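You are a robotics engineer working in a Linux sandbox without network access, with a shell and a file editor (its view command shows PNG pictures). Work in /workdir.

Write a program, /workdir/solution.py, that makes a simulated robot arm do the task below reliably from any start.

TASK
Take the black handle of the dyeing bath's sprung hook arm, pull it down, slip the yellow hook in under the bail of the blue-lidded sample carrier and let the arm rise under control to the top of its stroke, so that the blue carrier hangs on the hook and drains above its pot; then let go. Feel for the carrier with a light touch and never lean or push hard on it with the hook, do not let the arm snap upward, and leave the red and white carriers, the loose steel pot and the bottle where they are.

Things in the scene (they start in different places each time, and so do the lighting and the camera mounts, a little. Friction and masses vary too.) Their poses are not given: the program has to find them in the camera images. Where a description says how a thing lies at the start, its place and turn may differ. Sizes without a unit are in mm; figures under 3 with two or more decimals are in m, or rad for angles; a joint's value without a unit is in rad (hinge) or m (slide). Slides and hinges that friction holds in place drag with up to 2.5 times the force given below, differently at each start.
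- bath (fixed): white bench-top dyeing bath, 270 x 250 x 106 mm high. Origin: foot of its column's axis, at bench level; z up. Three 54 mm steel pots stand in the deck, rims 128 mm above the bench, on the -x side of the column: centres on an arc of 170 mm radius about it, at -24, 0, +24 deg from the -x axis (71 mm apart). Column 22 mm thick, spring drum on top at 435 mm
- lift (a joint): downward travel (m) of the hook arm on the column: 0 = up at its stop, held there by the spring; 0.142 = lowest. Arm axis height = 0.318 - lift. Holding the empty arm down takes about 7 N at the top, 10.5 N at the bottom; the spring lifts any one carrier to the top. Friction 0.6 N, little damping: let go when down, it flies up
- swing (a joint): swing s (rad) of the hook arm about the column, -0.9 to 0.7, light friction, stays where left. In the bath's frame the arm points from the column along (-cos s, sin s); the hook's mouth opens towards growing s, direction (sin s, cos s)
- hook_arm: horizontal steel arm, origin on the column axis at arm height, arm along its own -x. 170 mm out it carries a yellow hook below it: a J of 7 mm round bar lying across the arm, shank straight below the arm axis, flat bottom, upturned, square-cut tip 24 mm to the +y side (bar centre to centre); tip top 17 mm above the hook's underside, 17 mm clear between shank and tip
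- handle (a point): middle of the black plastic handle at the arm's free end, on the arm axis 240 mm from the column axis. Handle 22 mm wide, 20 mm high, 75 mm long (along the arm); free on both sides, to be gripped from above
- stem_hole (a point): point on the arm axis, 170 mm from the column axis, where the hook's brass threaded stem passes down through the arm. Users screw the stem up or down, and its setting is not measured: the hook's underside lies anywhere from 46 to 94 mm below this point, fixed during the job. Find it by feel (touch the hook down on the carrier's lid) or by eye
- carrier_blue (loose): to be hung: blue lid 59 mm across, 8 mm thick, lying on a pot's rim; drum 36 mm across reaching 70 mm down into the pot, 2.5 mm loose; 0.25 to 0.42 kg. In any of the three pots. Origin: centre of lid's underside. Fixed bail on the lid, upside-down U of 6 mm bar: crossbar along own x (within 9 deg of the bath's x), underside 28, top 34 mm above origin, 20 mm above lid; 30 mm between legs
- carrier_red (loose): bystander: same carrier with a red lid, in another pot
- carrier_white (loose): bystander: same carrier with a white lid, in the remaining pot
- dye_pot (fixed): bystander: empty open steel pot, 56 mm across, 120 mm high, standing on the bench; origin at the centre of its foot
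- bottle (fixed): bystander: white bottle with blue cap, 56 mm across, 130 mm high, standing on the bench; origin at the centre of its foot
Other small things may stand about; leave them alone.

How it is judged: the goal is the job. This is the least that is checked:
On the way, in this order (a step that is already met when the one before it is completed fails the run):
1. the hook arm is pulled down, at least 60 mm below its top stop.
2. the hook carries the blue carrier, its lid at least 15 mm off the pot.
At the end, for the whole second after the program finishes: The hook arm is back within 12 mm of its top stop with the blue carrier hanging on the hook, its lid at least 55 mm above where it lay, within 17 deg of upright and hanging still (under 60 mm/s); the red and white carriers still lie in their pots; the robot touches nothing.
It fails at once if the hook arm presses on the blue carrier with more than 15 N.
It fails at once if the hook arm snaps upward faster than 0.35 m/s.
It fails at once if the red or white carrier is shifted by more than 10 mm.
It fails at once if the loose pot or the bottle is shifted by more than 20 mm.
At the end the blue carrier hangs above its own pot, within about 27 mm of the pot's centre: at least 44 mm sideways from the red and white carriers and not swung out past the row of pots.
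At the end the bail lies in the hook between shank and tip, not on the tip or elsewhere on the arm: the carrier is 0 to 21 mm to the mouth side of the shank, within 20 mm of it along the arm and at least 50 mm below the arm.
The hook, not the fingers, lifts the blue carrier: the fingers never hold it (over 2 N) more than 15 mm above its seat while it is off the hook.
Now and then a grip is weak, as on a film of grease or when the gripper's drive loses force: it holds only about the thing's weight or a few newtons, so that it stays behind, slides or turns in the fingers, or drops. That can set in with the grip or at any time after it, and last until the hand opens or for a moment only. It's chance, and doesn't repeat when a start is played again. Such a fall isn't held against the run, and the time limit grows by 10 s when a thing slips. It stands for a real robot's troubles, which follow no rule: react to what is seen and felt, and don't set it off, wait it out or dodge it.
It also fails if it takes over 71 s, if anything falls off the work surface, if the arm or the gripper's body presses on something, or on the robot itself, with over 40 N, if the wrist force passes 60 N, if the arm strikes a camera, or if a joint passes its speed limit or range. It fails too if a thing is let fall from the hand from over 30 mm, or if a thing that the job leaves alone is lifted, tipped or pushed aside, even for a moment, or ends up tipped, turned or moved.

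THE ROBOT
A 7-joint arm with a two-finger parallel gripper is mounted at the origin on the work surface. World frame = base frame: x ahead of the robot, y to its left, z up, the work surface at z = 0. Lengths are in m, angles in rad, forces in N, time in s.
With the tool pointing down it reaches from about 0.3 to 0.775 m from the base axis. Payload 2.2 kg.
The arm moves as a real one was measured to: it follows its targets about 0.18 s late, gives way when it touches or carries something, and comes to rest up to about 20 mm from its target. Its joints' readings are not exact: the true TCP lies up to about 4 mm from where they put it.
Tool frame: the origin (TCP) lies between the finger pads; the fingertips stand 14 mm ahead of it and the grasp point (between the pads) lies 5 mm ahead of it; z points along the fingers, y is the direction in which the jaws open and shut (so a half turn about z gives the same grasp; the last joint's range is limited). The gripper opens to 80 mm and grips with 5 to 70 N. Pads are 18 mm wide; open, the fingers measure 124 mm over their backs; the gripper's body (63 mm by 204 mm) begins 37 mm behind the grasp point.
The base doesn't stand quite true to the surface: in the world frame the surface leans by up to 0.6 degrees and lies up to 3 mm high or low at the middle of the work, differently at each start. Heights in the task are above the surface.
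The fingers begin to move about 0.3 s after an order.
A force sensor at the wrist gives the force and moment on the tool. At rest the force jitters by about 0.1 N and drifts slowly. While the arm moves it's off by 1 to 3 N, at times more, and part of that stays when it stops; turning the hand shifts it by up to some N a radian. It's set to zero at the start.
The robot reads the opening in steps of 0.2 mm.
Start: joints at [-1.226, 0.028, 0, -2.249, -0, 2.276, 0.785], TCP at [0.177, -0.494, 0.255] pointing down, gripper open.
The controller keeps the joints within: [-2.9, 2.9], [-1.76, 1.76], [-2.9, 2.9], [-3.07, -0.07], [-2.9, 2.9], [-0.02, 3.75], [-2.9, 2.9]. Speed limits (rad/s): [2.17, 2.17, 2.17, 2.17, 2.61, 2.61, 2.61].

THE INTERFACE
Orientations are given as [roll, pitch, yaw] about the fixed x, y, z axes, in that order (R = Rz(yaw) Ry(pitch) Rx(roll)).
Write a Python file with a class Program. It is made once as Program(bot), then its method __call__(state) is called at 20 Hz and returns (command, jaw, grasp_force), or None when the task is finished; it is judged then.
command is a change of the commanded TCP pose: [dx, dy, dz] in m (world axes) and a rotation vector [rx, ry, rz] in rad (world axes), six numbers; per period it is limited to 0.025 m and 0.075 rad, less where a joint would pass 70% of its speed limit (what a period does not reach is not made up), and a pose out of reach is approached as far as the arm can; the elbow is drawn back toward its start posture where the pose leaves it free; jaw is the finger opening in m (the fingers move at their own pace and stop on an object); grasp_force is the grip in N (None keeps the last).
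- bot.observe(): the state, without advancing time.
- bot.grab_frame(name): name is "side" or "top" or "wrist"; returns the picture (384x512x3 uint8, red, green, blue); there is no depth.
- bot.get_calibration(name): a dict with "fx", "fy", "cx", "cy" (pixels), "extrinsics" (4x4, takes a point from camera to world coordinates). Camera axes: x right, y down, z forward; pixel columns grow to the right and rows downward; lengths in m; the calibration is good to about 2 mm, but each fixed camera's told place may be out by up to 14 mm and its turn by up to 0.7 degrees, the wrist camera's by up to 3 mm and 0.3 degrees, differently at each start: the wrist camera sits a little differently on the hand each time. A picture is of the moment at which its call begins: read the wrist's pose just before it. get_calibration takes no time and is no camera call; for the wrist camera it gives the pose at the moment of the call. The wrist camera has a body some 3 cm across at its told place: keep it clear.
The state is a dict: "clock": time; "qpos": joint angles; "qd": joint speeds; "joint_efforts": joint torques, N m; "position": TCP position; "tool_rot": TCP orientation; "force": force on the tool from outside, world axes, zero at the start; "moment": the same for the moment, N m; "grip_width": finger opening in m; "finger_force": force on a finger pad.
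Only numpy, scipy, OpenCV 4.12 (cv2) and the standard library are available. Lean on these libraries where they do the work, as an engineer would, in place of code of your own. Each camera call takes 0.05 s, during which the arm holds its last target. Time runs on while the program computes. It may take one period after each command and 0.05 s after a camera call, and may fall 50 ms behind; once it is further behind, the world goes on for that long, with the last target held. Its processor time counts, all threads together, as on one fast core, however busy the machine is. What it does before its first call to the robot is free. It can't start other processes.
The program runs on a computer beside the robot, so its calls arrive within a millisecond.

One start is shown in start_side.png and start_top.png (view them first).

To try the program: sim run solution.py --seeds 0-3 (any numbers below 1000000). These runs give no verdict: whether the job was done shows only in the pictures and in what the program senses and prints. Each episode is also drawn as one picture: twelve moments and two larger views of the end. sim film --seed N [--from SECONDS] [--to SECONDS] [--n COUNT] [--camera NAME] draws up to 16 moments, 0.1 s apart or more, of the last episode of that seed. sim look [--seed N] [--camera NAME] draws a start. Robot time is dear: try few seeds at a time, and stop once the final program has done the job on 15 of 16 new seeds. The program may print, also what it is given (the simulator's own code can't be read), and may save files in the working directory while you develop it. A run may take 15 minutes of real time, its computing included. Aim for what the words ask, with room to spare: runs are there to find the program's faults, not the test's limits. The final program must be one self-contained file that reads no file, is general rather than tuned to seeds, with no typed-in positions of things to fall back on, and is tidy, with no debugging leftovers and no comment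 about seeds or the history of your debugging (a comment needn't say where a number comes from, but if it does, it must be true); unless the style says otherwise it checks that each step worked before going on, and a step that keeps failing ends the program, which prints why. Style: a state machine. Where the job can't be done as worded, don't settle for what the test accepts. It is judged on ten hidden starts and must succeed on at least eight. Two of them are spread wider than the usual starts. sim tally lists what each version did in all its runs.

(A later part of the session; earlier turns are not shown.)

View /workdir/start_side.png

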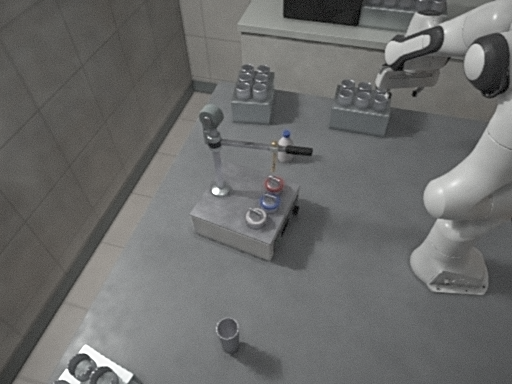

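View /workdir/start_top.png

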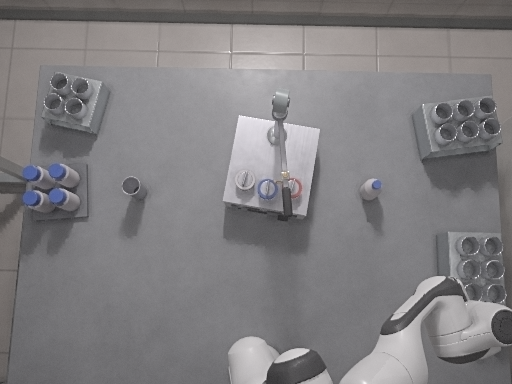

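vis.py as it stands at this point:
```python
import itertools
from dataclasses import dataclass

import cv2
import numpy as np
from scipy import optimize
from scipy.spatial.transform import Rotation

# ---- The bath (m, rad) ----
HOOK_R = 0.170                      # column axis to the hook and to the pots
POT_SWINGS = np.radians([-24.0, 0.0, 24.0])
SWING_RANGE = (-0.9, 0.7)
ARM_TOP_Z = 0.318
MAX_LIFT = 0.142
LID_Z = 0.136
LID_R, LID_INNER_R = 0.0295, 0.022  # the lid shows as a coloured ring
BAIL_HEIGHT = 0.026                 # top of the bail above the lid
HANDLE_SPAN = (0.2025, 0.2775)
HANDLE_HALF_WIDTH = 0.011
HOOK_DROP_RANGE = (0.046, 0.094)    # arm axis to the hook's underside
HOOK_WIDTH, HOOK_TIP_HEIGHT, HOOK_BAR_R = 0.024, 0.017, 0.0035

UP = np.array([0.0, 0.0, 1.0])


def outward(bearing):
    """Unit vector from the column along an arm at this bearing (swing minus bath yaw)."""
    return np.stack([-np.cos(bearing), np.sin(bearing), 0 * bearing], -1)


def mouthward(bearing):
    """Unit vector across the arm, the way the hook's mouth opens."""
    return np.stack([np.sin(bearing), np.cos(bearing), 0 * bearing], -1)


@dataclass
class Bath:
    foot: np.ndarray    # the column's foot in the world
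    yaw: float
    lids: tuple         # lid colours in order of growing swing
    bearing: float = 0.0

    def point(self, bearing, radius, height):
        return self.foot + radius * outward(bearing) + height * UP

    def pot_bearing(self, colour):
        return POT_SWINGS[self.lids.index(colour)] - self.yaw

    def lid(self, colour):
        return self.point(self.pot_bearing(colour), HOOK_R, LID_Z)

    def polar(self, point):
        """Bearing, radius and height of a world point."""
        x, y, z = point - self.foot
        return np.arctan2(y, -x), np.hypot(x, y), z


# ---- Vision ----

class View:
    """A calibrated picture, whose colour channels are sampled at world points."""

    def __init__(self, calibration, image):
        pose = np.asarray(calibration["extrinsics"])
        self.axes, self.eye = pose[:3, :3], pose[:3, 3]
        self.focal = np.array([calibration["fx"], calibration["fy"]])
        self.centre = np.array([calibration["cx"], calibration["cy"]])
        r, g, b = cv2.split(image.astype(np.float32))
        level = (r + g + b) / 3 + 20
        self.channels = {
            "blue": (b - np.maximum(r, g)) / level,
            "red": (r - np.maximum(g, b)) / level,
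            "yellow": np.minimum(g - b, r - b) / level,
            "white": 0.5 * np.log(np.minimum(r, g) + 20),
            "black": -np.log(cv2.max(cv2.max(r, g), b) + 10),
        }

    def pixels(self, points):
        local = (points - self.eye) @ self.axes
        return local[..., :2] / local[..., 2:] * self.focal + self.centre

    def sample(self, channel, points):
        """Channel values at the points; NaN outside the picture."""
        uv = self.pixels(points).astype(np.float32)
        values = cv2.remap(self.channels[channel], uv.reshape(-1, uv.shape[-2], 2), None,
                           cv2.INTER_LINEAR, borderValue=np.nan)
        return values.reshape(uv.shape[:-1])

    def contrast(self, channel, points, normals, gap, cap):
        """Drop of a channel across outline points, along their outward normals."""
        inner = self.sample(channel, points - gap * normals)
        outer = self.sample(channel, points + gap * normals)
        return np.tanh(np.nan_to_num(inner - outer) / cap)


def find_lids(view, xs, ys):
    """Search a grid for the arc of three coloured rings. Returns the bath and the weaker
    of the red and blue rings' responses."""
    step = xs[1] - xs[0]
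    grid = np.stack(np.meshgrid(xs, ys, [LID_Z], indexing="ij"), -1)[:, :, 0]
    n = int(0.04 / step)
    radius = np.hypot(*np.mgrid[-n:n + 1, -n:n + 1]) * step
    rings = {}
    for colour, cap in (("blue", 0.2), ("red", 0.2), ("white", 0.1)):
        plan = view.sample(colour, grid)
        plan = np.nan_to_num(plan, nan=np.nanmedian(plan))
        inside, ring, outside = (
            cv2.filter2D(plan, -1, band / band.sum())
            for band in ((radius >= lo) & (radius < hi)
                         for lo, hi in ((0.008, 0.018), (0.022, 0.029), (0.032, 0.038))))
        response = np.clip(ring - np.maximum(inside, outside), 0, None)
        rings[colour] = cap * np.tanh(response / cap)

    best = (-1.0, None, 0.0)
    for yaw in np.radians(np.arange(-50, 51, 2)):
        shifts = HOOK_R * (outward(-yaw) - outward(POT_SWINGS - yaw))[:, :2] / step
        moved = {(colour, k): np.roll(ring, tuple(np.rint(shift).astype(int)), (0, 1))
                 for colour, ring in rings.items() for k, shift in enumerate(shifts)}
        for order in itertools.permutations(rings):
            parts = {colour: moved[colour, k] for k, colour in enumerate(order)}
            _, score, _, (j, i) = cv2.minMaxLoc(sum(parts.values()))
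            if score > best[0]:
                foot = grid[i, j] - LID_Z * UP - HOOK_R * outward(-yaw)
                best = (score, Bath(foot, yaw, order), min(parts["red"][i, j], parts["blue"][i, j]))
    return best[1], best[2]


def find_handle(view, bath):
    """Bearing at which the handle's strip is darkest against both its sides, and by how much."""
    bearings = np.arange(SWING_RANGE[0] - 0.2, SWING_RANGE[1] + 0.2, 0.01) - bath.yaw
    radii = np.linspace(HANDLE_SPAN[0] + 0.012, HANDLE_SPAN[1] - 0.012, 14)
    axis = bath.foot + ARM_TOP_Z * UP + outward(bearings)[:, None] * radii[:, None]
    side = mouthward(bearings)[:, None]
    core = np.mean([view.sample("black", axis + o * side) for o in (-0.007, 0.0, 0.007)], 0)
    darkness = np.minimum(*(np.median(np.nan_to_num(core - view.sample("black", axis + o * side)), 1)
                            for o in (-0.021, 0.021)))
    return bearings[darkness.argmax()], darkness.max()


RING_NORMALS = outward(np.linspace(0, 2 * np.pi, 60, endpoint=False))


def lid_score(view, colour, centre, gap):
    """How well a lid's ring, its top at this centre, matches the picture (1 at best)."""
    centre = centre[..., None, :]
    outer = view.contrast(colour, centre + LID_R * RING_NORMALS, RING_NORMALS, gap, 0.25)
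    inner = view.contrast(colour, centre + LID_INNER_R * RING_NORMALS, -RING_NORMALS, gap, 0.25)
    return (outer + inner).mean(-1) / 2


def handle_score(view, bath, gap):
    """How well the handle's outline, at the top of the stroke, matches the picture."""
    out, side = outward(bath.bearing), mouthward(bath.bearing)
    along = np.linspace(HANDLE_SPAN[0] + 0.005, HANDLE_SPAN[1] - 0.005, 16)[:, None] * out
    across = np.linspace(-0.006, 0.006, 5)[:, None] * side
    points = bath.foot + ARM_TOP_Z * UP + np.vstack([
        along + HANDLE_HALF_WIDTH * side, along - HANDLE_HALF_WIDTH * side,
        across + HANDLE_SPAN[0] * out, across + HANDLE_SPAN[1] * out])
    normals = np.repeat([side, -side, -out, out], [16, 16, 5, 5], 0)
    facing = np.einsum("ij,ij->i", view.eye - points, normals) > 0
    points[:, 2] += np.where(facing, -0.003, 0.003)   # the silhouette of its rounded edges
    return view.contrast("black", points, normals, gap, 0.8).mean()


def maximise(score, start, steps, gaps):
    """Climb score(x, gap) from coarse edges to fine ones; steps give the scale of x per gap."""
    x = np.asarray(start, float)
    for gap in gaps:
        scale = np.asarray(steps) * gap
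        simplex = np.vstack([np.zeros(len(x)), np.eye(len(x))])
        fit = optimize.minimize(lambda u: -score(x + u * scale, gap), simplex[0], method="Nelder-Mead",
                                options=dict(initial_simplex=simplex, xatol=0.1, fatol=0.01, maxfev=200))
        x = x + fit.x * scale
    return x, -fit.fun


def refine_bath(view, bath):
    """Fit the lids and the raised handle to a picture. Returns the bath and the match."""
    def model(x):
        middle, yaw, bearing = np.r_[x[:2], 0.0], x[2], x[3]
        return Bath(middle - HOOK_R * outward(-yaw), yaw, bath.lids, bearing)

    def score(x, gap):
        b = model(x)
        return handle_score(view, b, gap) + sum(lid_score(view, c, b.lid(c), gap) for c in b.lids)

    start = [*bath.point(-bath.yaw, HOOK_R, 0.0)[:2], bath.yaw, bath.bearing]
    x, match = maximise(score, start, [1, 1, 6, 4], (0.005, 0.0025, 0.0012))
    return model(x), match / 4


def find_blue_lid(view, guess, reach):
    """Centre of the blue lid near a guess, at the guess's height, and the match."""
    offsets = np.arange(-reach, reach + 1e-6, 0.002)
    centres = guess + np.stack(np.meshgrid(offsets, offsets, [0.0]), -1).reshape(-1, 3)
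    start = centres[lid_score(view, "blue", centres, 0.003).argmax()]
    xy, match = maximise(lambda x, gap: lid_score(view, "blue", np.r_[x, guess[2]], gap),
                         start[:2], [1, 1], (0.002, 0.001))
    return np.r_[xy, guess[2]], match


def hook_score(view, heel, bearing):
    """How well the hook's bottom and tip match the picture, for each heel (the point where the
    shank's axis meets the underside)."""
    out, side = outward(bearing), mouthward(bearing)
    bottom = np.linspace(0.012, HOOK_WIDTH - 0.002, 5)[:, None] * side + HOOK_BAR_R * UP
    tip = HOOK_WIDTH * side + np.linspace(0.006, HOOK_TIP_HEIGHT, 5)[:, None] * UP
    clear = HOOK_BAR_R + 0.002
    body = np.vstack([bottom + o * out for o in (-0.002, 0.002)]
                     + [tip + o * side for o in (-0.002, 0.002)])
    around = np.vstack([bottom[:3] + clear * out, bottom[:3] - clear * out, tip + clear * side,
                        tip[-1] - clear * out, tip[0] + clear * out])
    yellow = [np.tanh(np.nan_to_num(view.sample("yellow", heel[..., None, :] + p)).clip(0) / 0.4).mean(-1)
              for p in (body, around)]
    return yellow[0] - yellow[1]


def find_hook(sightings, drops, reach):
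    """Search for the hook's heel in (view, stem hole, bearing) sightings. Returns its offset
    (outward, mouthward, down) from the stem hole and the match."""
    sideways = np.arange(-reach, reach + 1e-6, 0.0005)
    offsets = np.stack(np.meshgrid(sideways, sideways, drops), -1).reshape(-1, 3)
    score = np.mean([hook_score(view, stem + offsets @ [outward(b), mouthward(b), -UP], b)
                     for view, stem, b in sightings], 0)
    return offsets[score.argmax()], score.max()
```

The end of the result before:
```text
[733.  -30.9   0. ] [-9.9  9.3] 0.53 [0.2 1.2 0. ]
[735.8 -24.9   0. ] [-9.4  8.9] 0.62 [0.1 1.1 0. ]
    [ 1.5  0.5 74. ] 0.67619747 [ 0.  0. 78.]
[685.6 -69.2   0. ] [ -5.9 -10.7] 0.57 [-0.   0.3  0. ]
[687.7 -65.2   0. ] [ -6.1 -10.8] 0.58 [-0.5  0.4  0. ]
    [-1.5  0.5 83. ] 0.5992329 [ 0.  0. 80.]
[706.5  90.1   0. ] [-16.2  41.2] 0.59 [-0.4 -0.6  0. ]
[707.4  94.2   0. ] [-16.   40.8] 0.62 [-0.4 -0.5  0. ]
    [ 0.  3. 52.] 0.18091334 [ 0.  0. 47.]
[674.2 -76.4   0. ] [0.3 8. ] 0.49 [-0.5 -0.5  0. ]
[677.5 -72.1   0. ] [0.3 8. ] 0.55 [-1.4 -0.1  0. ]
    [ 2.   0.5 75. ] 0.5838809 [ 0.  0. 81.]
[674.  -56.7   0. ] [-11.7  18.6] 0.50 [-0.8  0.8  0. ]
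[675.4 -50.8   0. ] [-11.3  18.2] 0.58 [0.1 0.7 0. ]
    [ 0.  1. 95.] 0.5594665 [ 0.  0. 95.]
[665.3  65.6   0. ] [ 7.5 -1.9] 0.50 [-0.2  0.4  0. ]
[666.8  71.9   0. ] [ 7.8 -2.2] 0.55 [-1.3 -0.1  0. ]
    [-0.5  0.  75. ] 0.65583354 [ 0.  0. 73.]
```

```bash
cd /workdir; cat > ctl.py <<'E'


# ---- The robot and its grip ----
DT = 0.05
LAG_TICKS = 5                       # periods by which the arm trails its target
STIFFNESS = 1000.0                  # N/m, roughly, of the arm at the tool
PITCH = np.radians(20)              # lean of the hand: lifts the wrist camera clear of the stem
CAMERA_LEAD = 0.048                 # the leaning hand's camera is this much nearer the column
GRIP_R = 0.232
JAW_OPEN, JAW_NARROW, JAW_SHUT, GRIP_FORCE = 0.08, 0.05, 0.0, 60.0

# ---- The job ----
LANDING_GAP = 0.037                 # shank to bail as the hook lands on the lid
THREADED_GAP = 0.009                # shank to bail with the bail in the hook
HANGING_GAP = 0.012
TOUCH_FORCE = 2.5
MAX_TRIES = 3


def hand_pose(bath, bearing, radius, height):
    """Tool pose with the jaws across the hook arm and the camera on the column's side."""
    return bath.point(bearing, radius, height), Rotation.from_euler("xyz", [np.pi, -PITCH, -bearing])


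def ease(duration):
    """Fractions 0..1 of a smooth move, one per period."""
    u = np.linspace(0, 1, max(int(duration / DT), 4) + 1)[1:]
    return u * u * (3 - 2 * u)


class Abort(Exception):
    """The job cannot go on."""


class Program:
    def __init__(self, bot):
        self.bot = bot
        self.machine = None
        self.jaw = JAW_OPEN
        self.trim = np.zeros(3)
        self.holding = False
        self.press = None
        self.failures = Counter()
        self.forces = deque(maxlen=6)

    def __call__(self, state):
        self.state = state
        self.position = np.array(state["position"])
        self.forces.append(np.array(state["force"]))
        if self.machine is None:
            self.goal = self.sent = self.position, Rotation.from_euler("xyz", state["tool_rot"])
            self.trail = deque([self.position], maxlen=LAG_TICKS)
            self.machine = self.run()
        try:
            next(self.machine)
        except StopIteration:
            return None
        return self.servo(), self.jaw, GRIP_FORCE

    def run(self):
        self.step = self.locate
        while self.step:
            self.step = yield from self.step()

    def servo(self):
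        position, rotation = self.goal
        error = np.clip(self.trail[0] - self.position, -0.004, 0.004)
        self.trail.append(position)
        feed = 0.0
        if self.holding:
            out = outward(self.bath.polar(self.position)[0])
            error += out * (self.load() @ out / STIFFNESS - error @ out)
            if self.press is not None:
                error[2] = 0
        self.trim = np.clip(self.trim + 0.1 * error, -0.03, 0.03)
        target = position + self.trim, rotation
        command = np.r_[target[0] - self.sent[0], (target[1] * self.sent[1].inv()).as_rotvec()]
        self.sent = target
        return command

    def load(self, n=3):
        return np.mean(list(self.forces)[-n:], 0) - self.force_zero

    def look(self, camera="wrist"):
        return View(self.bot.get_calibration(camera), self.bot.grab_frame(camera))

    def pause(self, duration):
        for _ in range(round(duration / DT)):
            yield

    def fly(self, pose, speed=0.25):
        (p0, r0), (p1, r1) = self.goal, pose
        turn = (r1 * r0.inv()).as_rotvec()
        for u in ease(0.2 + max(np.linalg.norm(p1 - p0) / speed, np.linalg.norm(turn) / 0.8)):
            self.goal = p0 + u * (p1 - p0), Rotation.from_rotvec(u * turn) * r0
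            yield

    def aim(self, bearing, height):
        self.bearing, self.height = bearing, height
        self.goal = hand_pose(self.bath, bearing, GRIP_R, height)

    def carry(self, speed, bearing=None, height=None):
        b0, h0 = self.bearing, self.height
        db = 0.0 if bearing is None else bearing - b0
        dh = 0.0 if height is None else height - h0
        for u in ease(0.2 + np.hypot(db * GRIP_R, dh) / speed):
            self.aim(b0 + u * db, h0 + u * dh)
            yield

    def feel_down(self, floor, speed):
        readings = [f[2] for f in self.forces]
        while self.height > floor:
            self.aim(self.bearing, self.height - speed * DT)
            yield
            readings.append(self.forces[-1][2])
            base = np.median(readings[-30:-4])
            if min(readings[-2:]) > base + TOUCH_FORCE:
                return base
        return None

    def locate(self):
        self.bath, match = find_lids(self.look("top"), np.arange(0.25, 0.8, 0.003), np.arange(-0.45, 0.45, 0.003))
        yield from self.fly((self.goal[0] + 0.15 * UP, self.goal[1]))
        return self.survey

    def survey(self):
        bath = self.bath
        yield from self.fly(hand_pose(bath, -bath.yaw, 0.24, 0.54), 0.35)
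        yield from self.pause(0.5)
        view = self.look()
        x, y, _ = bath.point(-bath.yaw, HOOK_R, 0.0)
        bath, match = find_lids(view, x + np.arange(-0.16, 0.16, 0.002), y + np.arange(-0.2, 0.2, 0.002))
        bath.bearing, darkness = find_handle(view, bath)
        self.bath, fit = refine_bath(view, bath)
        print("survey", match, darkness, fit, self.bath)
        return self.gauge

    def gauge(self):
        sightings = []
        for radius, height in ((0.31, 0.46), (GRIP_R, 0.42)):
            position, rotation = hand_pose(self.bath, self.bath.bearing, radius, height)
            yield from self.fly((position + 0.008 * mouthward(self.bath.bearing), rotation), 0.15)
            yield from self.pause(0.6)
            view = self.look()
            self.bath, fit = refine_bath(view, self.bath)
            print("gauge", fit, self.bath)
            sightings.append((view, self.bath.point(self.bath.bearing, HOOK_R, ARM_TOP_Z), self.bath.bearing))
        offset, match = find_hook(sightings, np.arange(*HOOK_DROP_RANGE, 0.001), 0.003)
        print("hook", offset, match)
        self.drop = offset[2]
        return self.grasp

    def grasp(self):
        self.jaw = JAW_NARROW
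        yield from self.fly(hand_pose(self.bath, self.bath.bearing, GRIP_R, ARM_TOP_Z + 0.04), 0.1)
        self.aim(self.bath.bearing, ARM_TOP_Z + 0.04)
        yield from self.carry(0.06, height=ARM_TOP_Z + 0.005)
        self.force_zero = np.mean(self.forces, 0)
        base = yield from self.feel_down(ARM_TOP_Z - 0.03, 0.012)
        self.top = self.bath.polar(self.position)[2]
        print("palm", base, self.top)
        self.aim(self.bearing, self.top)
        self.jaw = JAW_SHUT
        yield from self.pause(1.0)
        self.holding = True
        print("grip", self.state["grip_width"], self.state["finger_force"])
        self.look()
        return self.lower

    def sight(self):
        view = self.look()
        bearing, _, height = self.bath.polar(self.position)
        stem = self.bath.point(bearing, HOOK_R, ARM_TOP_Z + height - self.top)
        offset, hook_match = find_hook([(view, stem, bearing)], [self.drop], 0.010)
        heel = stem + offset @ [outward(bearing), mouthward(bearing), -UP]
        lid, lid_match = find_blue_lid(view, self.bath.lid("blue") + (heel - stem) * [1, 1, 0], 0.012)
        gap = self.bath.polar(lid)[0] - self.bath.polar(heel)[0]
        print("sight", offset, hook_match, lid - self.bath.lid("blue"), lid_match, gap * HOOK_R)
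        return gap * HOOK_R

    def lower(self):
        yield from self.carry(0.08, bearing=self.bath.pot_bearing("blue") - LANDING_GAP / HOOK_R)
        self.lid_height = self.top - (ARM_TOP_Z - self.drop - LID_Z)
        yield from self.carry(0.05, height=self.lid_height + BAIL_HEIGHT + 0.012)
        yield from self.pause(0.8)
        gap = self.sight()
        yield from self.carry(0.03, bearing=self.bath.polar(self.position)[0] + (gap - LANDING_GAP) / HOOK_R)
        return self.touch

    def touch(self):
        base = yield from self.feel_down(self.lid_height - 0.015, 0.012)
        print("touch", base, self.bath.polar(self.position)[2], self.lid_height)
        self.press = base + TOUCH_FORCE
        yield from self.pause(0.6)
        return self.thread

    def thread(self):
        for _ in range(2):
            gap = self.sight()
            yield from self.carry(0.02, bearing=self.bath.polar(self.position)[0] + (gap - THREADED_GAP) / HOOK_R)
            yield from self.pause(0.6)
        self.sight()
        return self.lift

    def lift(self):
        self.press = None
        yield from self.carry(0.03, height=self.height + 0.04)
        yield from self.pause(0.5)
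        self.look()
        yield from self.carry(0.035, height=self.top + 0.002)
        yield from self.pause(1.0)
        self.look()
        return self.release

    def release(self):
        self.holding = False
        self.jaw = JAW_NARROW
        yield from self.pause(1.0)
        yield from self.carry(0.08, height=0.42)
        yield from self.pause(0.5)
        self.look()
        return None
E
cat > wrap.py <<'E'

import pickle, time, os
_P = Program
class _Bot:
    def __init__(s, bot, prog): s.bot=bot; s.prog=prog; s.pics=[]
    def observe(s): return s.bot.observe()
    def get_calibration(s,n): s.c=s.bot.get_calibration(n); return s.c
    def grab_frame(s,n):
        im=s.bot.grab_frame(n); s.pics.append((n,s.c,im,s.prog.state,s.prog.step.__name__)); return im
class Program(_P):
    def __init__(s,bot):
        _P.__init__(s,_Bot(bot,s)); s.log=[]; np.set_printoptions(precision=4,suppress=True); s.name=str(time.time_ns())[-13:-5]
    def __call__(s,st):
        try: r=_P.__call__(s,st)
        except Exception:
            import traceback; print(traceback.format_exc()); r=None
        b=getattr(s,'bath',None)
        s.log.append(dict(st,goal=s.goal[0],sent=s.sent[0],rot=s.goal[1].as_quat(),tag=s.step.__name__ if s.step else '',foot=b.foot if b else np.zeros(3),jaw=s.jaw))
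        if len(s.log)==1: print('log',s.name)
        if r is None:
            pickle.dump((s.log,s.bot.pics),open('/workdir/logs/%s.pkl'%s.name,'wb'))
        return r
E
cat > build.sh <<'E'
cat vis.py ctl.py > solution.py; cat solution.py wrap.py > dev.py
E
sed -i 's/^from dataclasses/from collections import Counter, deque\nfrom dataclasses/' vis.py
cat > show.py <<'E'
import pickle,sys,cv2,numpy as np
from scipy.spatial.transform import Rotation as Rot
np.set_printoptions(precision=1,suppress=True,linewidth=200,formatter={'float':lambda x:'%6.1f'%x})
log,pics=pickle.load(open('logs/%s.pkl'%sys.argv[1],'rb'))
t0,t1,k=map(float,sys.argv[2:5])
for l in log[::int(k)]:
    if not t0<=l['clock']<=t1: continue
    def pol(p): x,y,z=p-l['foot']; return np.array([np.arctan2(y,-x)*232,np.hypot(x,y)*1e3,z*1e3])
    a=pol(l['position'])[0]/232; M=np.array([[np.sin(a),np.cos(a),0],[-np.cos(a),np.sin(a),0],[0,0,1]])
    print('%5.2f %-7s'%(l['clock'],l['tag']),'pos',pol(l['position']),'goal-',pol(l['goal'])-pol(l['position']),'sent-',pol(l['sent'])-pol(l['position']),'F',M@l['force'],'M %5.2f'%(M@l['moment'])[0],'rot',M@np.degrees((Rot.from_euler('xyz',l['tool_rot'])*Rot.from_quat(l['rot']).inv()).as_rotvec()),'w %.1f ff %.1f'%(l['grip_width']*1e3,l['finger_force']))
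ims=[cv2.putText(p[2][...,::-1].copy(),'%s %.1f'%(p[4],p[3]['clock']),(5,20),0,.6,(0,255,0),2) for p in pics[1:]]
while len(ims)%4: ims.append(ims[0]*0)
cv2.imwrite('a.png',np.vstack([np.hstack(ims[i:i+4]) for i in range(0,len(ims),4)]))
E
mkdir -p logs; sh build.sh; sim run dev.py --seeds 5; python3 show.py $(ls logs | tail -1 | cut -d. -f1) 9 99 4
```

View /workdir/a.png

```text
seed 5: ran (32.32 s, 0.12 s of it while the program computed)
  peaks (forces smoothed over 0.04 s; joint_speed as a share of its limit): {'wrist_N': 18.75, 'joint_speed': 0.35}
  printed:
    log 22522337
    survey 0.12112721 0.5597391 0.5338897705078125 Bath(foot=array([ 0.735 , -0.0302,  0.    ]), yaw=np.float64(-0.17261973251951998), lids=('red', 'blue', 'white'), bearing=np.float64(0.16493690792774512))
    gauge 0.544532835483551 Bath(foot=array([ 0.7344, -0.0311,  0.    ]), yaw=np.float64(-0.17623748065035447), lids=('red', 'blue', 'white'), bearing=np.float64(0.1664779693237634))
    gauge 0.5937408208847046 Bath(foot=array([ 0.736 , -0.0245,  0.    ]), yaw=np.float64(-0.16633966534549702), lids=('red', 'blue', 'white'), bearing=np.float64(0.15655265917010364))
    hook [0.0005 0.0015 0.076 ] 0.6826411
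    palm -0.41356342330329976 0.29682740282112074
    grip 0.0065829999999999994 44.20841229351936
    sight [-0.0005  0.003   0.076 ] 0.73431903 [0.0003 0.0054 0.    ] 0.7569519281387329 0.039333149151829915
    touch 8.769849909710423 0.19450585430997192 0.19082740282112076
    sight [-0.0005  0.0035  0.076 ] 0.7164909 [0.0002 0.0061 0.    ] 0.7583690285682678 0.03574929493293973
    sight [0.002  0.0035 0.076 ] 0.6655786 [-0.0011  0.0064  0.    ] 0.4666081964969635 0.010095257425839846
    sight [0.0025 0.003  0.076 ] 0.68368775 [-0.0012  0.0067  0.    ] 0.45628416538238525 0.010326568388669686
seed 5 drawn, picture: /workdir/pics/film_18_5.png
1 run
 9.12 grasp   pos [  36.3  232.0  310.4] goal- [   0.0    0.0   -3.0] sent- [   1.6   -1.4   -3.1] F [  -1.8    2.6   -0.6] M  0.67 rot [   0.5   -0.1    0.8] w 49.9 ff 0.0
 9.32 grasp   pos [  36.3  231.9  308.0] goal- [   0.0    0.1   -3.0] sent- [   1.6   -1.3   -3.1] F [  -2.0    2.4   -0.3] M  0.65 rot [   0.5   -0.1    0.8] w 49.9 ff 0.0
 9.52 grasp   pos [  36.3  232.0  305.6] goal- [   0.0    0.0   -3.0] sent- [   1.6   -1.3   -3.2] F [  -2.3    2.4   -0.7] M  0.66 rot [   0.5   -0.1    0.8] w 49.9 ff 0.0
 9.72 grasp   pos [  36.3  232.0  303.2] goal- [   0.0    0.0   -3.0] sent- [   1.7   -1.3   -3.2] F [  -1.9    2.1   -0.7] M  0.66 rot [   0.5   -0.1    0.8] w 49.9 ff 0.0
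 9.92 grasp   pos [  36.3  232.0  300.8] goal- [   0.0    0.0   -3.0] sent- [   1.7   -1.3   -3.2] F [  -1.8    2.4   -0.8] M  0.66 rot [   0.5   -0.1    0.8] w 49.9 ff 0.0
10.12 grasp   pos [  36.3  231.9  298.7] goal- [  -0.0    0.1   -3.3] sent- [   1.6   -1.2   -3.5] F [  -2.0    2.5   -0.1] M  0.67 rot [   0.5   -0.1    0.8] w 49.9 ff 0.0
10.32 grasp   pos [  36.4  231.7  298.3] goal- [  -0.1    0.3   -5.3] sent- [   1.6   -0.9   -6.1] F [  -2.1    2.7    0.6] M  0.65 rot [   0.3   -0.1    0.7] w 49.9 ff 0.0
10.52 grasp   pos [  36.4  231.6  297.3] goal- [  -0.1    0.4   -6.7] sent- [   1.5   -0.7   -8.8] F [  -1.8    3.5    1.9] M  0.71 rot [   0.2   -0.1    0.7] w 49.9 ff 0.0
10.72 grasp   pos [  36.5  231.6  296.4] goal- [  -0.2    0.4    0.4] sent- [   1.4   -0.5   -3.3] F [  -2.2    3.5    3.0] M  0.69 rot [  -0.1   -0.1    0.7] w 49.9 ff 0.0
10.92 grasp   pos [  36.5  231.6  296.4] goal- [  -0.2    0.4    0.4] sent- [   1.3   -0.3   -4.0] F [  -2.1    3.5    3.5] M  0.66 rot [  -0.1   -0.1    0.7] w 49.9 ff 0.0
11.12 grasp   pos [  36.5  231.6  296.4] goal- [  -0.2    0.4    0.4] sent- [   1.2   -0.1   -3.9] F [  -2.2    3.5    3.6] M  0.69 rot [  -0.1   -0.2    0.7] w 34.3 ff 0.0
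11.32 grasp   pos [  36.6  231.6  296.5] goal- [  -0.2    0.4    0.4] sent- [   1.1    0.0   -3.8] F [  -1.0    2.6    3.4] M  0.58 rot [  -0.1   -0.2    0.7] w 14.3 ff 1.0
11.52 grasp   pos [  37.1  231.6  296.6] goal- [  -0.8    0.4    0.3] sent- [   0.2    0.2   -3.7] F [  -1.9    5.4    3.8] M  0.92 rot [  -0.1   -0.2    0.8] w 6.6 ff 44.2
11.77 lower   pos [  37.2  231.6  296.6] goal- [  -5.3    0.4    0.3] sent- [  -4.7    0.9   -3.6] F [  -1.8    5.3    3.9] M  0.85 rot [  -0.1   -0.2   -0.3] w 6.6 ff 44.2
11.97 lower   pos [  35.9  231.5  296.5] goal- [ -19.2    0.5    0.4] sent- [ -18.8    2.3   -3.4] F [  -0.4    6.8    4.4] M  1.11 rot [  -0.0   -0.2   -3.9] w 6.6 ff 44.2
12.17 lower   pos [  23.2  230.9  296.1] goal- [ -24.0    1.1    0.8] sent- [ -24.2    4.5   -2.7] F [  -0.3    6.1    4.7] M  0.97 rot [   0.1    0.3   -5.3] w 6.4 ff 44.5
12.37 lower   pos [   3.0  230.1  296.8] goal- [ -14.3    1.9    0.0] sent- [ -14.5    6.0   -3.4] F [  -0.4    1.3    3.0] M  0.28 rot [  -0.0    0.4   -3.7] w 6.4 ff 45.7
12.57 lower   pos [  -8.5  229.6  297.4] goal- [  -3.4    2.4   -2.4] sent- [  -3.8    4.2   -6.0] F [  -0.7   -6.9   -0.5] M -0.52 rot [  -0.5    0.5   -0.9] w 6.4 ff 53.3
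12.77 lower   pos [  -9.5  229.5  296.6] goal- [  -2.4    2.5   -8.6] sent- [  -3.7    1.4  -12.3] F [  -0.8   -1.1    2.4] M  0.09 rot [  -0.5    0.5   -0.5] w 6.4 ff 50.0
12.97 lower   pos [  -9.7  229.3  295.0] goal- [  -2.2    2.7  -17.7] sent- [  -4.5    0.9  -22.5] F [  -0.8    4.6    5.6] M  0.61 rot [  -0.5    0.4   -0.3] w 6.4 ff 45.2
13.17 lower   pos [ -10.3  229.1  290.2] goal- [  -1.6    2.9  -25.7] sent- [  -4.6    1.7  -32.1] F [  -0.4    4.6    6.7] M  0.60 rot [  -0.9    0.3   -0.1] w 6.4 ff 46.0
13.37 lower   pos [ -10.8  229.0  277.4] goal- [  -1.1    3.0  -25.9] sent- [  -4.6    2.4  -33.9] F [   0.1    4.1    7.3] M  0.55 rot [  -1.0    0.3   -0.0] w 6.4 ff 46.3
13.57 lower   pos [ -11.8  229.0  262.3] goal- [  -0.1    3.0  -22.2] sent- [  -3.7    2.9  -31.8] F [   0.1    4.6    8.3] M  0.50 rot [  -1.0    0.3    0.1] w 6.4 ff 46.3
13.77 lower   pos [ -12.3  228.9  249.0] goal- [   0.4    3.1  -17.1] sent- [  -3.2    3.5  -28.3] F [   0.0    3.9    7.7] M  0.46 rot [  -1.1    0.3    0.3] w 6.4 ff 46.3
13.97 lower   pos [ -12.4  228.8  238.9] goal- [   0.5    3.2  -10.1] sent- [  -2.9    3.9  -22.8] F [   0.2    3.8    8.4] M  0.45 rot [  -1.1    0.2    0.3] w 6.4 ff 46.3
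14.17 lower   pos [ -12.4  228.8  233.1] goal- [   0.5    3.2   -4.2] sent- [  -2.7    4.3  -18.6] F [   0.1    4.3    8.0] M  0.45 rot [  -1.0    0.2    0.3] w 6.4 ff 46.1
14.37 lower   pos [ -12.2  228.8  231.5] goal- [   0.3    3.2   -2.7] sent- [  -2.8    4.6  -18.3] F [  -0.5    3.7    7.8] M  0.40 rot [  -1.1    0.2    0.3] w 6.4 ff 46.3
14.57 lower   pos [ -12.0  228.8  230.9] goal- [   0.1    3.2   -2.1] sent- [  -2.8    4.9  -18.6] F [  -0.7    3.6    8.0] M  0.42 rot [  -1.1    0.2    0.3] w 6.4 ff 46.6
14.77 lower   pos [ -11.9  228.8  230.0] goal- [   0.0    3.2   -1.2] sent- [  -2.9    5.1  -18.3] F [  -1.2    3.6    8.2] M  0.41 rot [  -1.2    0.2    0.3] w 6.4 ff 46.7
15.02 lower   pos [ -11.8  228.8  229.2] goal- [   2.3    3.2   -0.4] sent- [  -0.7    5.3  -17.7] F [  -1.4    3.6    8.4] M  0.43 rot [  -1.2    0.2    0.9] w 6.4 ff 46.8
15.22 touch   pos [ -11.4  228.8  229.0] goal- [   2.7    3.2   -1.3] sent- [  -0.1    5.5  -18.8] F [  -2.0    3.5    8.2] M  0.43 rot [  -1.2    0.2    1.1] w 6.4 ff 47.3
15.42 touch   pos [ -11.3  228.8  228.3] goal- [   2.6    3.2   -3.1] sent- [   0.7    5.6  -20.6] F [  -2.1    3.0    8.1] M  0.41 rot [  -1.3    0.3    1.1] w 6.4 ff 47.6
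15.62 touch   pos [ -11.0  228.8  226.2] goal- [   2.3    3.2   -3.3] sent- [   1.4    5.6  -20.9] F [  -2.0    2.9    7.9] M  0.41 rot [  -1.3    0.3    1.2] w 6.4 ff 47.7
15.82 touch   pos [ -10.7  228.8  223.5] goal- [   2.0    3.2   -3.0] sent- [   1.9    5.5  -20.7] F [  -2.6    2.7    8.2] M  0.42 rot [  -1.3    0.4    1.2] w 6.4 ff 47.6
16.02 touch   pos [ -10.5  228.8  221.0] goal- [   1.8    3.2   -2.9] sent- [   2.4    5.5  -20.6] F [  -2.7    3.0    8.4] M  0.44 rot [  -1.3    0.5    1.2] w 6.4 ff 47.5
16.22 touch   pos [ -10.2  228.8  218.6] goal- [   1.5    3.2   -3.0] sent- [   2.8    5.5  -20.6] F [  -2.9    2.8    8.3] M  0.42 rot [  -1.3    0.6    1.2] w 6.4 ff 47.5
16.42 touch   pos [  -9.7  228.8  216.3] goal- [   1.0    3.2   -3.1] sent- [   2.8    5.5  -20.8] F [  -3.1    2.9    8.4] M  0.42 rot [  -1.3    0.5    1.2] w 6.4 ff 47.5
16.62 touch   pos [  -9.2  228.8  214.0] goal- [   0.6    3.2   -3.1] sent- [   2.6    5.3  -20.9] F [  -2.8    2.8    8.4] M  0.42 rot [  -1.3    0.5    1.1] w 6.4 ff 47.4
16.82 touch   pos [  -8.8  228.8  211.5] goal- [   0.1    3.2   -3.1] sent- [   2.3    5.3  -20.9] F [  -3.0    3.7    9.1] M  0.47 rot [  -1.3    0.5    1.0] w 6.4 ff 47.3
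17.02 touch   pos [  -8.4  228.9  209.1] goal- [  -0.3    3.1   -3.1] sent- [   1.8    5.5  -20.9] F [  -2.6    3.4    9.2] M  0.46 rot [  -1.3    0.4    0.9] w 6.4 ff 47.2
17.22 touch   pos [  -7.9  228.9  206.8] goal- [  -0.8    3.1   -3.2] sent- [   1.1    5.6  -21.0] F [  -2.6    3.1    8.6] M  0.44 rot [  -1.3    0.4    0.7] w 6.4 ff 47.2
17.42 touch   pos [  -7.5  228.9  204.5] goal- [  -1.2    3.1   -3.2] sent- [   0.2    5.7  -21.2] F [  -2.4    3.6    8.9] M  0.44 rot [  -1.3    0.3    0.6] w 6.4 ff 47.1
17.62 touch   pos [  -7.0  228.9  202.1] goal- [  -1.7    3.1   -3.3] sent- [  -0.8    5.9  -21.3] F [  -2.2    3.7    8.6] M  0.43 rot [  -1.3    0.2    0.4] w 6.4 ff 47.0
17.82 touch   pos [  -6.6  228.9  199.7] goal- [  -2.1    3.1   -3.3] sent- [  -2.0    6.1  -21.4] F [  -1.9    3.6    8.5] M  0.40 rot [  -1.3    0.1    0.2] w 6.4 ff 46.9
18.02 touch   pos [  -6.4  228.9  197.3] goal- [  -2.3    3.1   -3.3] sent- [  -3.1    6.2  -21.6] F [  -1.6    2.9    8.9] M  0.36 rot [  -1.4    0.1    0.1] w 6.4 ff 46.9
18.22 touch   pos [  -6.5  228.9  194.9] goal- [  -2.2    3.1   -3.3] sent- [  -3.9    6.3  -21.7] F [  -1.6    3.8    9.0] M  0.40 rot [  -1.4    0.0    0.2] w 6.4 ff 46.9
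18.42 touch   pos [  -6.6  228.9  194.5] goal- [  -2.1    3.1   -3.5] sent- [  -4.6    7.2  -21.9] F [  -0.8    4.2   11.6] M  0.52 rot [  -1.5   -0.0    0.2] w 6.4 ff 47.9
18.62 touch   pos [  -6.7  228.8  194.5] goal- [  -2.0    3.2   -3.5] sent- [  -5.4    7.6  -21.9] F [  -0.5    3.5   11.2] M  0.46 rot [  -1.5   -0.1    0.2] w 6.4 ff 48.2
18.82 touch   pos [  -6.7  228.8  194.5] goal- [  -2.0    3.2   -3.5] sent- [  -6.1    7.7  -21.9] F [  -0.2    3.1   11.0] M  0.41 rot [  -1.5   -0.1    0.2] w 6.4 ff 48.3
19.07 thread  pos [  -6.9  228.8  194.5] goal- [  -1.3    3.2   -3.5] sent- [  -6.2    7.8  -21.9] F [   0.1    3.0   11.2] M  0.37 rot [  -1.6   -0.1    0.4] w 6.4 ff 48.5
19.27 thread  pos [  -6.9  228.8  194.5] goal- [   1.0    3.2   -3.5] sent- [  -4.6    7.7  -21.9] F [   0.1    3.1   11.1] M  0.41 rot [  -1.6   -0.1    1.0] w 6.4 ff 48.5
19.47 thread  pos [  -6.9  228.8  194.5] goal- [   4.7    3.2   -3.5] sent- [  -1.1    7.7  -21.9] F [   0.3    3.0   11.2] M  0.42 rot [  -1.6   -0.1    1.9] w 6.4 ff 48.7
19.67 thread  pos [  -6.2  228.8  194.4] goal- [   8.7    3.2   -3.4] sent- [   3.5    7.8  -21.8] F [  -2.2    5.0   12.9] M  0.62 rot [  -1.7    0.1    2.8] w 6.4 ff 48.2
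19.87 thread  pos [  -4.2  228.9  194.1] goal- [  12.0    3.1   -3.1] sent- [   8.2    9.0  -21.5] F [  -2.7    8.7   17.1] M  0.92 rot [  -1.7    0.4    3.2] w 6.4 ff 47.6
20.07 thread  pos [   0.9  229.3  194.1] goal- [  12.4    2.7   -3.0] sent- [   9.9   10.8  -21.5] F [  -3.2    8.2   16.3] M  0.85 rot [  -1.7    0.5    3.3] w 6.4 ff 48.4
20.27 thread  pos [   7.7  229.8  194.0] goal- [  10.8    2.2   -3.0] sent- [   9.6   12.0  -21.5] F [  -3.6    6.3   16.2] M  0.72 rot [  -1.8    0.4    3.0] w 6.4 ff 49.0
20.47 thread  pos [  14.1  230.3  194.0] goal- [   9.1    1.7   -3.0] sent- [   9.0   12.8  -21.4] F [  -3.4    5.0   16.0] M  0.57 rot [  -1.9    0.4    2.6] w 6.4 ff 49.5
20.67 thread  pos [  19.9  230.8  194.0] goal- [   7.0    1.2   -3.0] sent- [   7.8   12.3  -21.4] F [  -3.7   -0.6   13.5] M -0.05 rot [  -2.1    0.3    2.1] w 6.4 ff 52.3
20.87 thread  pos [  24.8  231.2  194.2] goal- [   4.4    0.8   -3.2] sent- [   5.7    9.8  -21.6] F [  -2.5   -5.4   10.2] M -0.36 rot [  -2.3    0.1    1.6] w 6.4 ff 55.9
21.07 thread  pos [  27.7  231.4  194.2] goal- [   2.0    0.6   -3.2] sent- [   3.7    6.8  -21.6] F [  -2.8   -3.2   11.0] M -0.01 rot [  -2.3   -0.1    1.0] w 6.4 ff 56.6
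21.27 thread  pos [  28.3  231.4  194.2] goal- [   1.5    0.6   -3.1] sent- [   3.8    4.7  -21.6] F [  -3.3   -1.3   11.4] M  0.26 rot [  -2.3   -0.2    0.9] w 6.4 ff 56.2
21.47 thread  pos [  28.3  231.4  194.2] goal- [   1.5    0.6   -3.1] sent- [   4.4    3.4  -21.6] F [  -3.3    0.2   11.8] M  0.46 rot [  -2.4   -0.2    0.9] w 6.4 ff 56.0
21.67 thread  pos [  28.3  231.4  194.2] goal- [   1.4    0.6   -3.1] sent- [   4.9    2.5  -21.6] F [  -3.5    1.1   12.3] M  0.58 rot [  -2.4   -0.2    0.9] w 6.4 ff 55.8
21.92 thread  pos [  28.5  231.4  194.2] goal- [   1.4    0.6   -3.1] sent- [   5.4    2.0  -21.6] F [  -3.7    1.7   12.3] M  0.66 rot [  -2.3   -0.2    0.9] w 6.4 ff 55.5
22.12 thread  pos [  28.7  231.4  194.2] goal- [   1.1    0.6   -3.1] sent- [   5.6    1.7  -21.6] F [  -3.8    2.1   12.4] M  0.70 rot [  -2.3   -0.3    0.8] w 6.4 ff 55.3
22.32 thread  pos [  28.9  231.4  194.1] goal- [   0.9    0.6   -3.1] sent- [   5.8    1.5  -21.6] F [  -3.7    2.4   12.5] M  0.74 rot [  -2.3   -0.3    0.8] w 6.4 ff 55.3
22.52 lift    pos [  29.1  231.4  194.1] goal- [   0.8    0.6   -3.0] sent- [   6.0    1.4  -21.7] F [  -4.0    2.5   12.5] M  0.75 rot [  -2.4   -0.3    0.7] w 6.4 ff 55.2
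22.77 lift    pos [  29.2  231.4  194.1] goal- [   0.6    0.6   -0.2] sent- [   6.1    1.4  -20.2] F [  -3.8    2.7   12.7] M  0.77 rot [  -2.4   -0.3    0.7] w 6.4 ff 55.2
22.97 lift    pos [  29.3  231.4  194.2] goal- [   0.6    0.6    5.5] sent- [   6.3    1.5  -15.4] F [  -3.9    3.7   12.6] M  0.90 rot [  -2.3   -0.3    0.7] w 6.4 ff 55.0
23.17 lift    pos [  29.4  231.4  194.2] goal- [   0.4    0.6   12.9] sent- [   6.3    2.4   -7.3] F [  -4.0    6.2   12.6] M  1.06 rot [  -2.2   -0.2    0.7] w 6.4 ff 52.3
23.37 lift    pos [  30.2  231.5  194.9] goal- [  -0.4    0.5   20.1] sent- [   5.4    3.3    1.6] F [  -3.3    4.0    8.5] M  0.92 rot [  -1.9   -0.1    0.8] w 6.4 ff 51.6
23.57 lift    pos [  30.8  231.6  199.0] goal- [  -1.0    0.4   23.4] sent- [   4.5    3.5    6.4] F [  -3.1    3.9    6.6] M  0.84 rot [  -1.6    0.1    0.8] w 6.4 ff 51.0
23.77 lift    pos [  31.7  231.6  207.9] goal- [  -1.9    0.4   20.1] sent- [   3.1    4.0    4.8] F [  -2.9    3.0    6.4] M  0.77 rot [  -1.6    0.0    0.4] w 6.4 ff 51.5
23.97 lift    pos [  32.5  231.7  212.6] goal- [  -2.7    0.3   18.3] sent- [   1.4    3.4    4.6] F [  -2.6    1.3    3.1] M  0.62 rot [  -1.4   -0.0    0.1] w 6.4 ff 51.3
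24.17 lift    pos [  33.0  231.7  215.3] goal- [  -3.2    0.3   15.7] sent- [  -0.3    2.8    3.5] F [  -2.6    1.7    3.2] M  0.63 rot [  -1.3   -0.1   -0.2] w 6.4 ff 50.8
24.37 lift    pos [  32.9  231.7  217.6] goal- [  -3.1    0.3   13.5] sent- [  -1.5    2.4    2.9] F [  -2.3    1.8    3.0] M  0.64 rot [  -1.3   -0.2   -0.2] w 6.4 ff 50.8
24.57 lift    pos [  32.8  231.6  218.9] goal- [  -3.0    0.4   12.2] sent- [  -2.6    2.1    3.2] F [  -1.8    1.9    2.6] M  0.67 rot [  -1.3   -0.2   -0.2] w 6.4 ff 50.5
24.82 lift    pos [  32.6  231.6  220.5] goal- [  -2.8    0.4   13.2] sent- [  -3.5    1.8    5.8] F [  -1.6    1.8    2.7] M  0.67 rot [  -1.3   -0.2   -0.1] w 6.4 ff 50.3
25.02 lift    pos [  32.4  231.6  223.2] goal- [  -2.6    0.4   15.8] sent- [  -4.4    1.6   10.1] F [  -1.0    2.4    2.7] M  0.73 rot [  -1.2   -0.2   -0.1] w 6.4 ff 49.8
25.22 lift    pos [  32.1  231.5  229.1] goal- [  -2.3    0.5   17.4] sent- [  -5.1    1.5   13.2] F [  -1.1    2.2    2.4] M  0.74 rot [  -1.1   -0.2   -0.0] w 6.4 ff 49.5
25.42 lift    pos [  31.5  231.5  237.6] goal- [  -1.7    0.5   17.8] sent- [  -5.3    1.5   15.2] F [  -0.3    3.0    2.5] M  0.78 rot [  -1.1   -0.2    0.0] w 6.4 ff 49.5
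25.62 lift    pos [  31.0  231.4  247.6] goal- [  -1.1    0.6   17.3] sent- [  -5.3    1.6   16.4] F [  -0.3    2.8    2.2] M  0.80 rot [  -1.1   -0.1    0.1] w 6.4 ff 49.5
25.82 lift    pos [  30.5  231.3  258.3] goal- [  -0.7    0.7   16.2] sent- [  -5.1    1.6   16.8] F [  -0.6    2.8    1.7] M  0.79 rot [  -1.0   -0.1    0.1] w 6.4 ff 49.6
26.02 lift    pos [  30.1  231.2  269.1] goal- [  -0.3    0.8   14.2] sent- [  -4.9    1.6   16.2] F [  -0.4    2.3    1.4] M  0.78 rot [  -1.0   -0.0    0.1] w 6.4 ff 49.6
26.22 lift    pos [  29.8  231.2  279.3] goal- [  -0.0    0.8   11.5] sent- [  -4.7    1.7   14.5] F [  -0.1    2.6    1.6] M  0.79 rot [  -1.0    0.0    0.1] w 6.4 ff 49.7
26.42 lift    pos [  29.6  231.1  287.8] goal- [   0.2    0.9    8.4] sent- [  -4.5    1.6   11.9] F [  -0.4    1.9    1.1] M  0.77 rot [  -1.0    0.0    0.0] w 6.4 ff 49.8
26.62 lift    pos [  29.5  231.1  294.0] goal- [   0.3    0.9    4.7] sent- [  -4.2    1.5    8.7] F [  -0.3    2.5    1.0] M  0.81 rot [  -1.0    0.0    0.0] w 6.4 ff 49.8
26.82 lift    pos [  29.4  231.1  296.5] goal- [   0.4    0.9    2.3] sent- [  -4.0    1.1    6.8] F [  -0.3    1.3   -0.2] M  0.77 rot [  -0.8    0.1    0.0] w 6.4 ff 51.2
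27.02 lift    pos [  29.4  231.1  296.6] goal- [   0.4    0.9    2.2] sent- [  -3.8    0.4    7.7] F [  -0.1    1.1   -0.6] M  0.76 rot [  -0.8    0.1    0.0] w 6.4 ff 50.9
27.22 lift    pos [  29.4  231.1  296.8] goal- [   0.4    0.9    2.1] sent- [  -3.7   -0.1    8.4] F [  -0.3    2.0   -0.5] M  0.85 rot [  -0.7    0.1    0.0] w 6.4 ff 50.3
27.42 lift    pos [  29.5  231.1  296.9] goal- [   0.4    0.9    1.9] sent- [  -3.6   -0.2    9.0] F [  -0.6    2.6   -0.6] M  0.91 rot [  -0.7    0.1    0.0] w 6.4 ff 49.8
27.62 lift    pos [  29.5  231.1  297.0] goal- [   0.3    0.9    1.8] sent- [  -3.5   -0.2    9.6] F [  -0.8    3.1   -0.6] M  0.95 rot [  -0.6    0.1    0.0] w 6.4 ff 49.5
27.87 release pos [  29.5  231.1  297.2] goal- [   0.3    0.9    1.7] sent- [  -3.4    0.1   10.1] F [  -0.8    3.3   -0.9] M  0.96 rot [  -0.5    0.2    0.0] w 6.4 ff 49.1
28.07 release pos [  29.5  231.2  297.3] goal- [   0.3    0.8    1.5] sent- [  -3.2    0.5   10.6] F [  -1.0    3.0   -1.0] M  0.93 rot [  -0.5    0.2    0.0] w 6.4 ff 49.3
28.27 release pos [  28.7  231.1  297.8] goal- [   1.1    0.9    1.0] sent- [  -2.1    0.8   10.7] F [  -1.7    2.7   -1.3] M  0.73 rot [  -0.5    0.1   -0.2] w 22.0 ff 0.3
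28.47 release pos [  26.6  230.8  299.0] goal- [   3.2    1.2   -0.1] sent- [   1.0    1.6    9.6] F [  -2.1    2.8   -1.1] M  0.72 rot [  -0.6    0.1   -0.4] w 42.0 ff 0.0
28.67 release pos [  27.5  230.9  299.3] goal- [   2.3    1.1   -0.5] sent- [   1.2    2.0    9.1] F [  -1.9    3.1   -1.0] M  0.72 rot [  -0.7    0.1   -0.3] w 49.9 ff 0.0
28.87 release pos [  28.8  231.1  299.3] goal- [   1.0    0.9    2.2] sent- [   0.5    2.2   11.6] F [  -2.3    2.7   -1.0] M  0.72 rot [  -0.7    0.1   -0.2] w 49.9 ff 0.0
29.07 release pos [  29.4  231.5  300.4] goal- [   0.4    0.5   11.7] sent- [   0.1    2.0   20.9] F [  -2.5    2.5   -1.9] M  0.71 rot [  -0.6    0.1   -0.2] w 49.9 ff 0.0
29.27 release pos [  29.5  231.7  308.6] goal- [   0.3    0.3   20.1] sent- [   0.2    2.0   29.3] F [  -1.7    2.6   -1.5] M  0.72 rot [  -0.5    0.1   -0.3] w 49.9 ff 0.0
29.47 release pos [  29.3  231.4  324.8] goal- [   0.5    0.6   24.0] sent- [   0.5    2.4   33.1] F [  -2.1    2.7   -1.6] M  0.71 rot [  -0.6    0.1   -0.6] w 49.9 ff 0.0
29.67 release pos [  29.1  231.4  345.1] goal- [   0.8    0.6   25.0] sent- [   1.0    2.6   33.6] F [  -1.9    3.0   -1.4] M  0.72 rot [  -0.6    0.2   -0.7] w 49.9 ff 0.0
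29.87 release pos [  28.8  231.6  366.3] goal- [   1.0    0.4   23.9] sent- [   1.6    2.6   31.8] F [  -2.2    3.0   -1.4] M  0.71 rot [  -0.7    0.3   -0.8] w 49.9 ff 0.0
30.07 release pos [  28.9  231.7  386.3] goal- [   1.0    0.3   20.4] sent- [   2.0    2.7   27.9] F [  -2.2    2.8   -0.8] M  0.71 rot [  -0.7    0.3   -0.8] w 49.9 ff 0.0
30.27 release pos [  29.1  231.7  403.2] goal- [   0.7    0.3   14.2] sent- [   2.1    2.8   21.5] F [  -1.8    2.6   -0.5] M  0.71 rot [  -0.8    0.3   -0.9] w 49.9 ff 0.0
30.47 release pos [  29.4  231.5  414.7] goal- [   0.4    0.5    5.3] sent- [   1.9    3.2   12.7] F [  -1.6    2.4   -0.6] M  0.68 rot [  -0.8    0.3   -0.9] w 49.9 ff 0.0
30.67 release pos [  29.8  231.3  418.9] goal- [   0.1    0.7    1.1] sent- [   1.7    3.6    9.0] F [  -1.9    2.4   -0.8] M  0.70 rot [  -0.8    0.3   -0.9] w 49.9 ff 0.0
30.87 release pos [  29.9  231.4  418.9] goal- [  -0.1    0.6    1.1] sent- [   1.4    3.8    9.4] F [  -1.9    2.6   -1.1] M  0.72 rot [  -0.8    0.4   -0.9] w 49.9 ff 0.0
```

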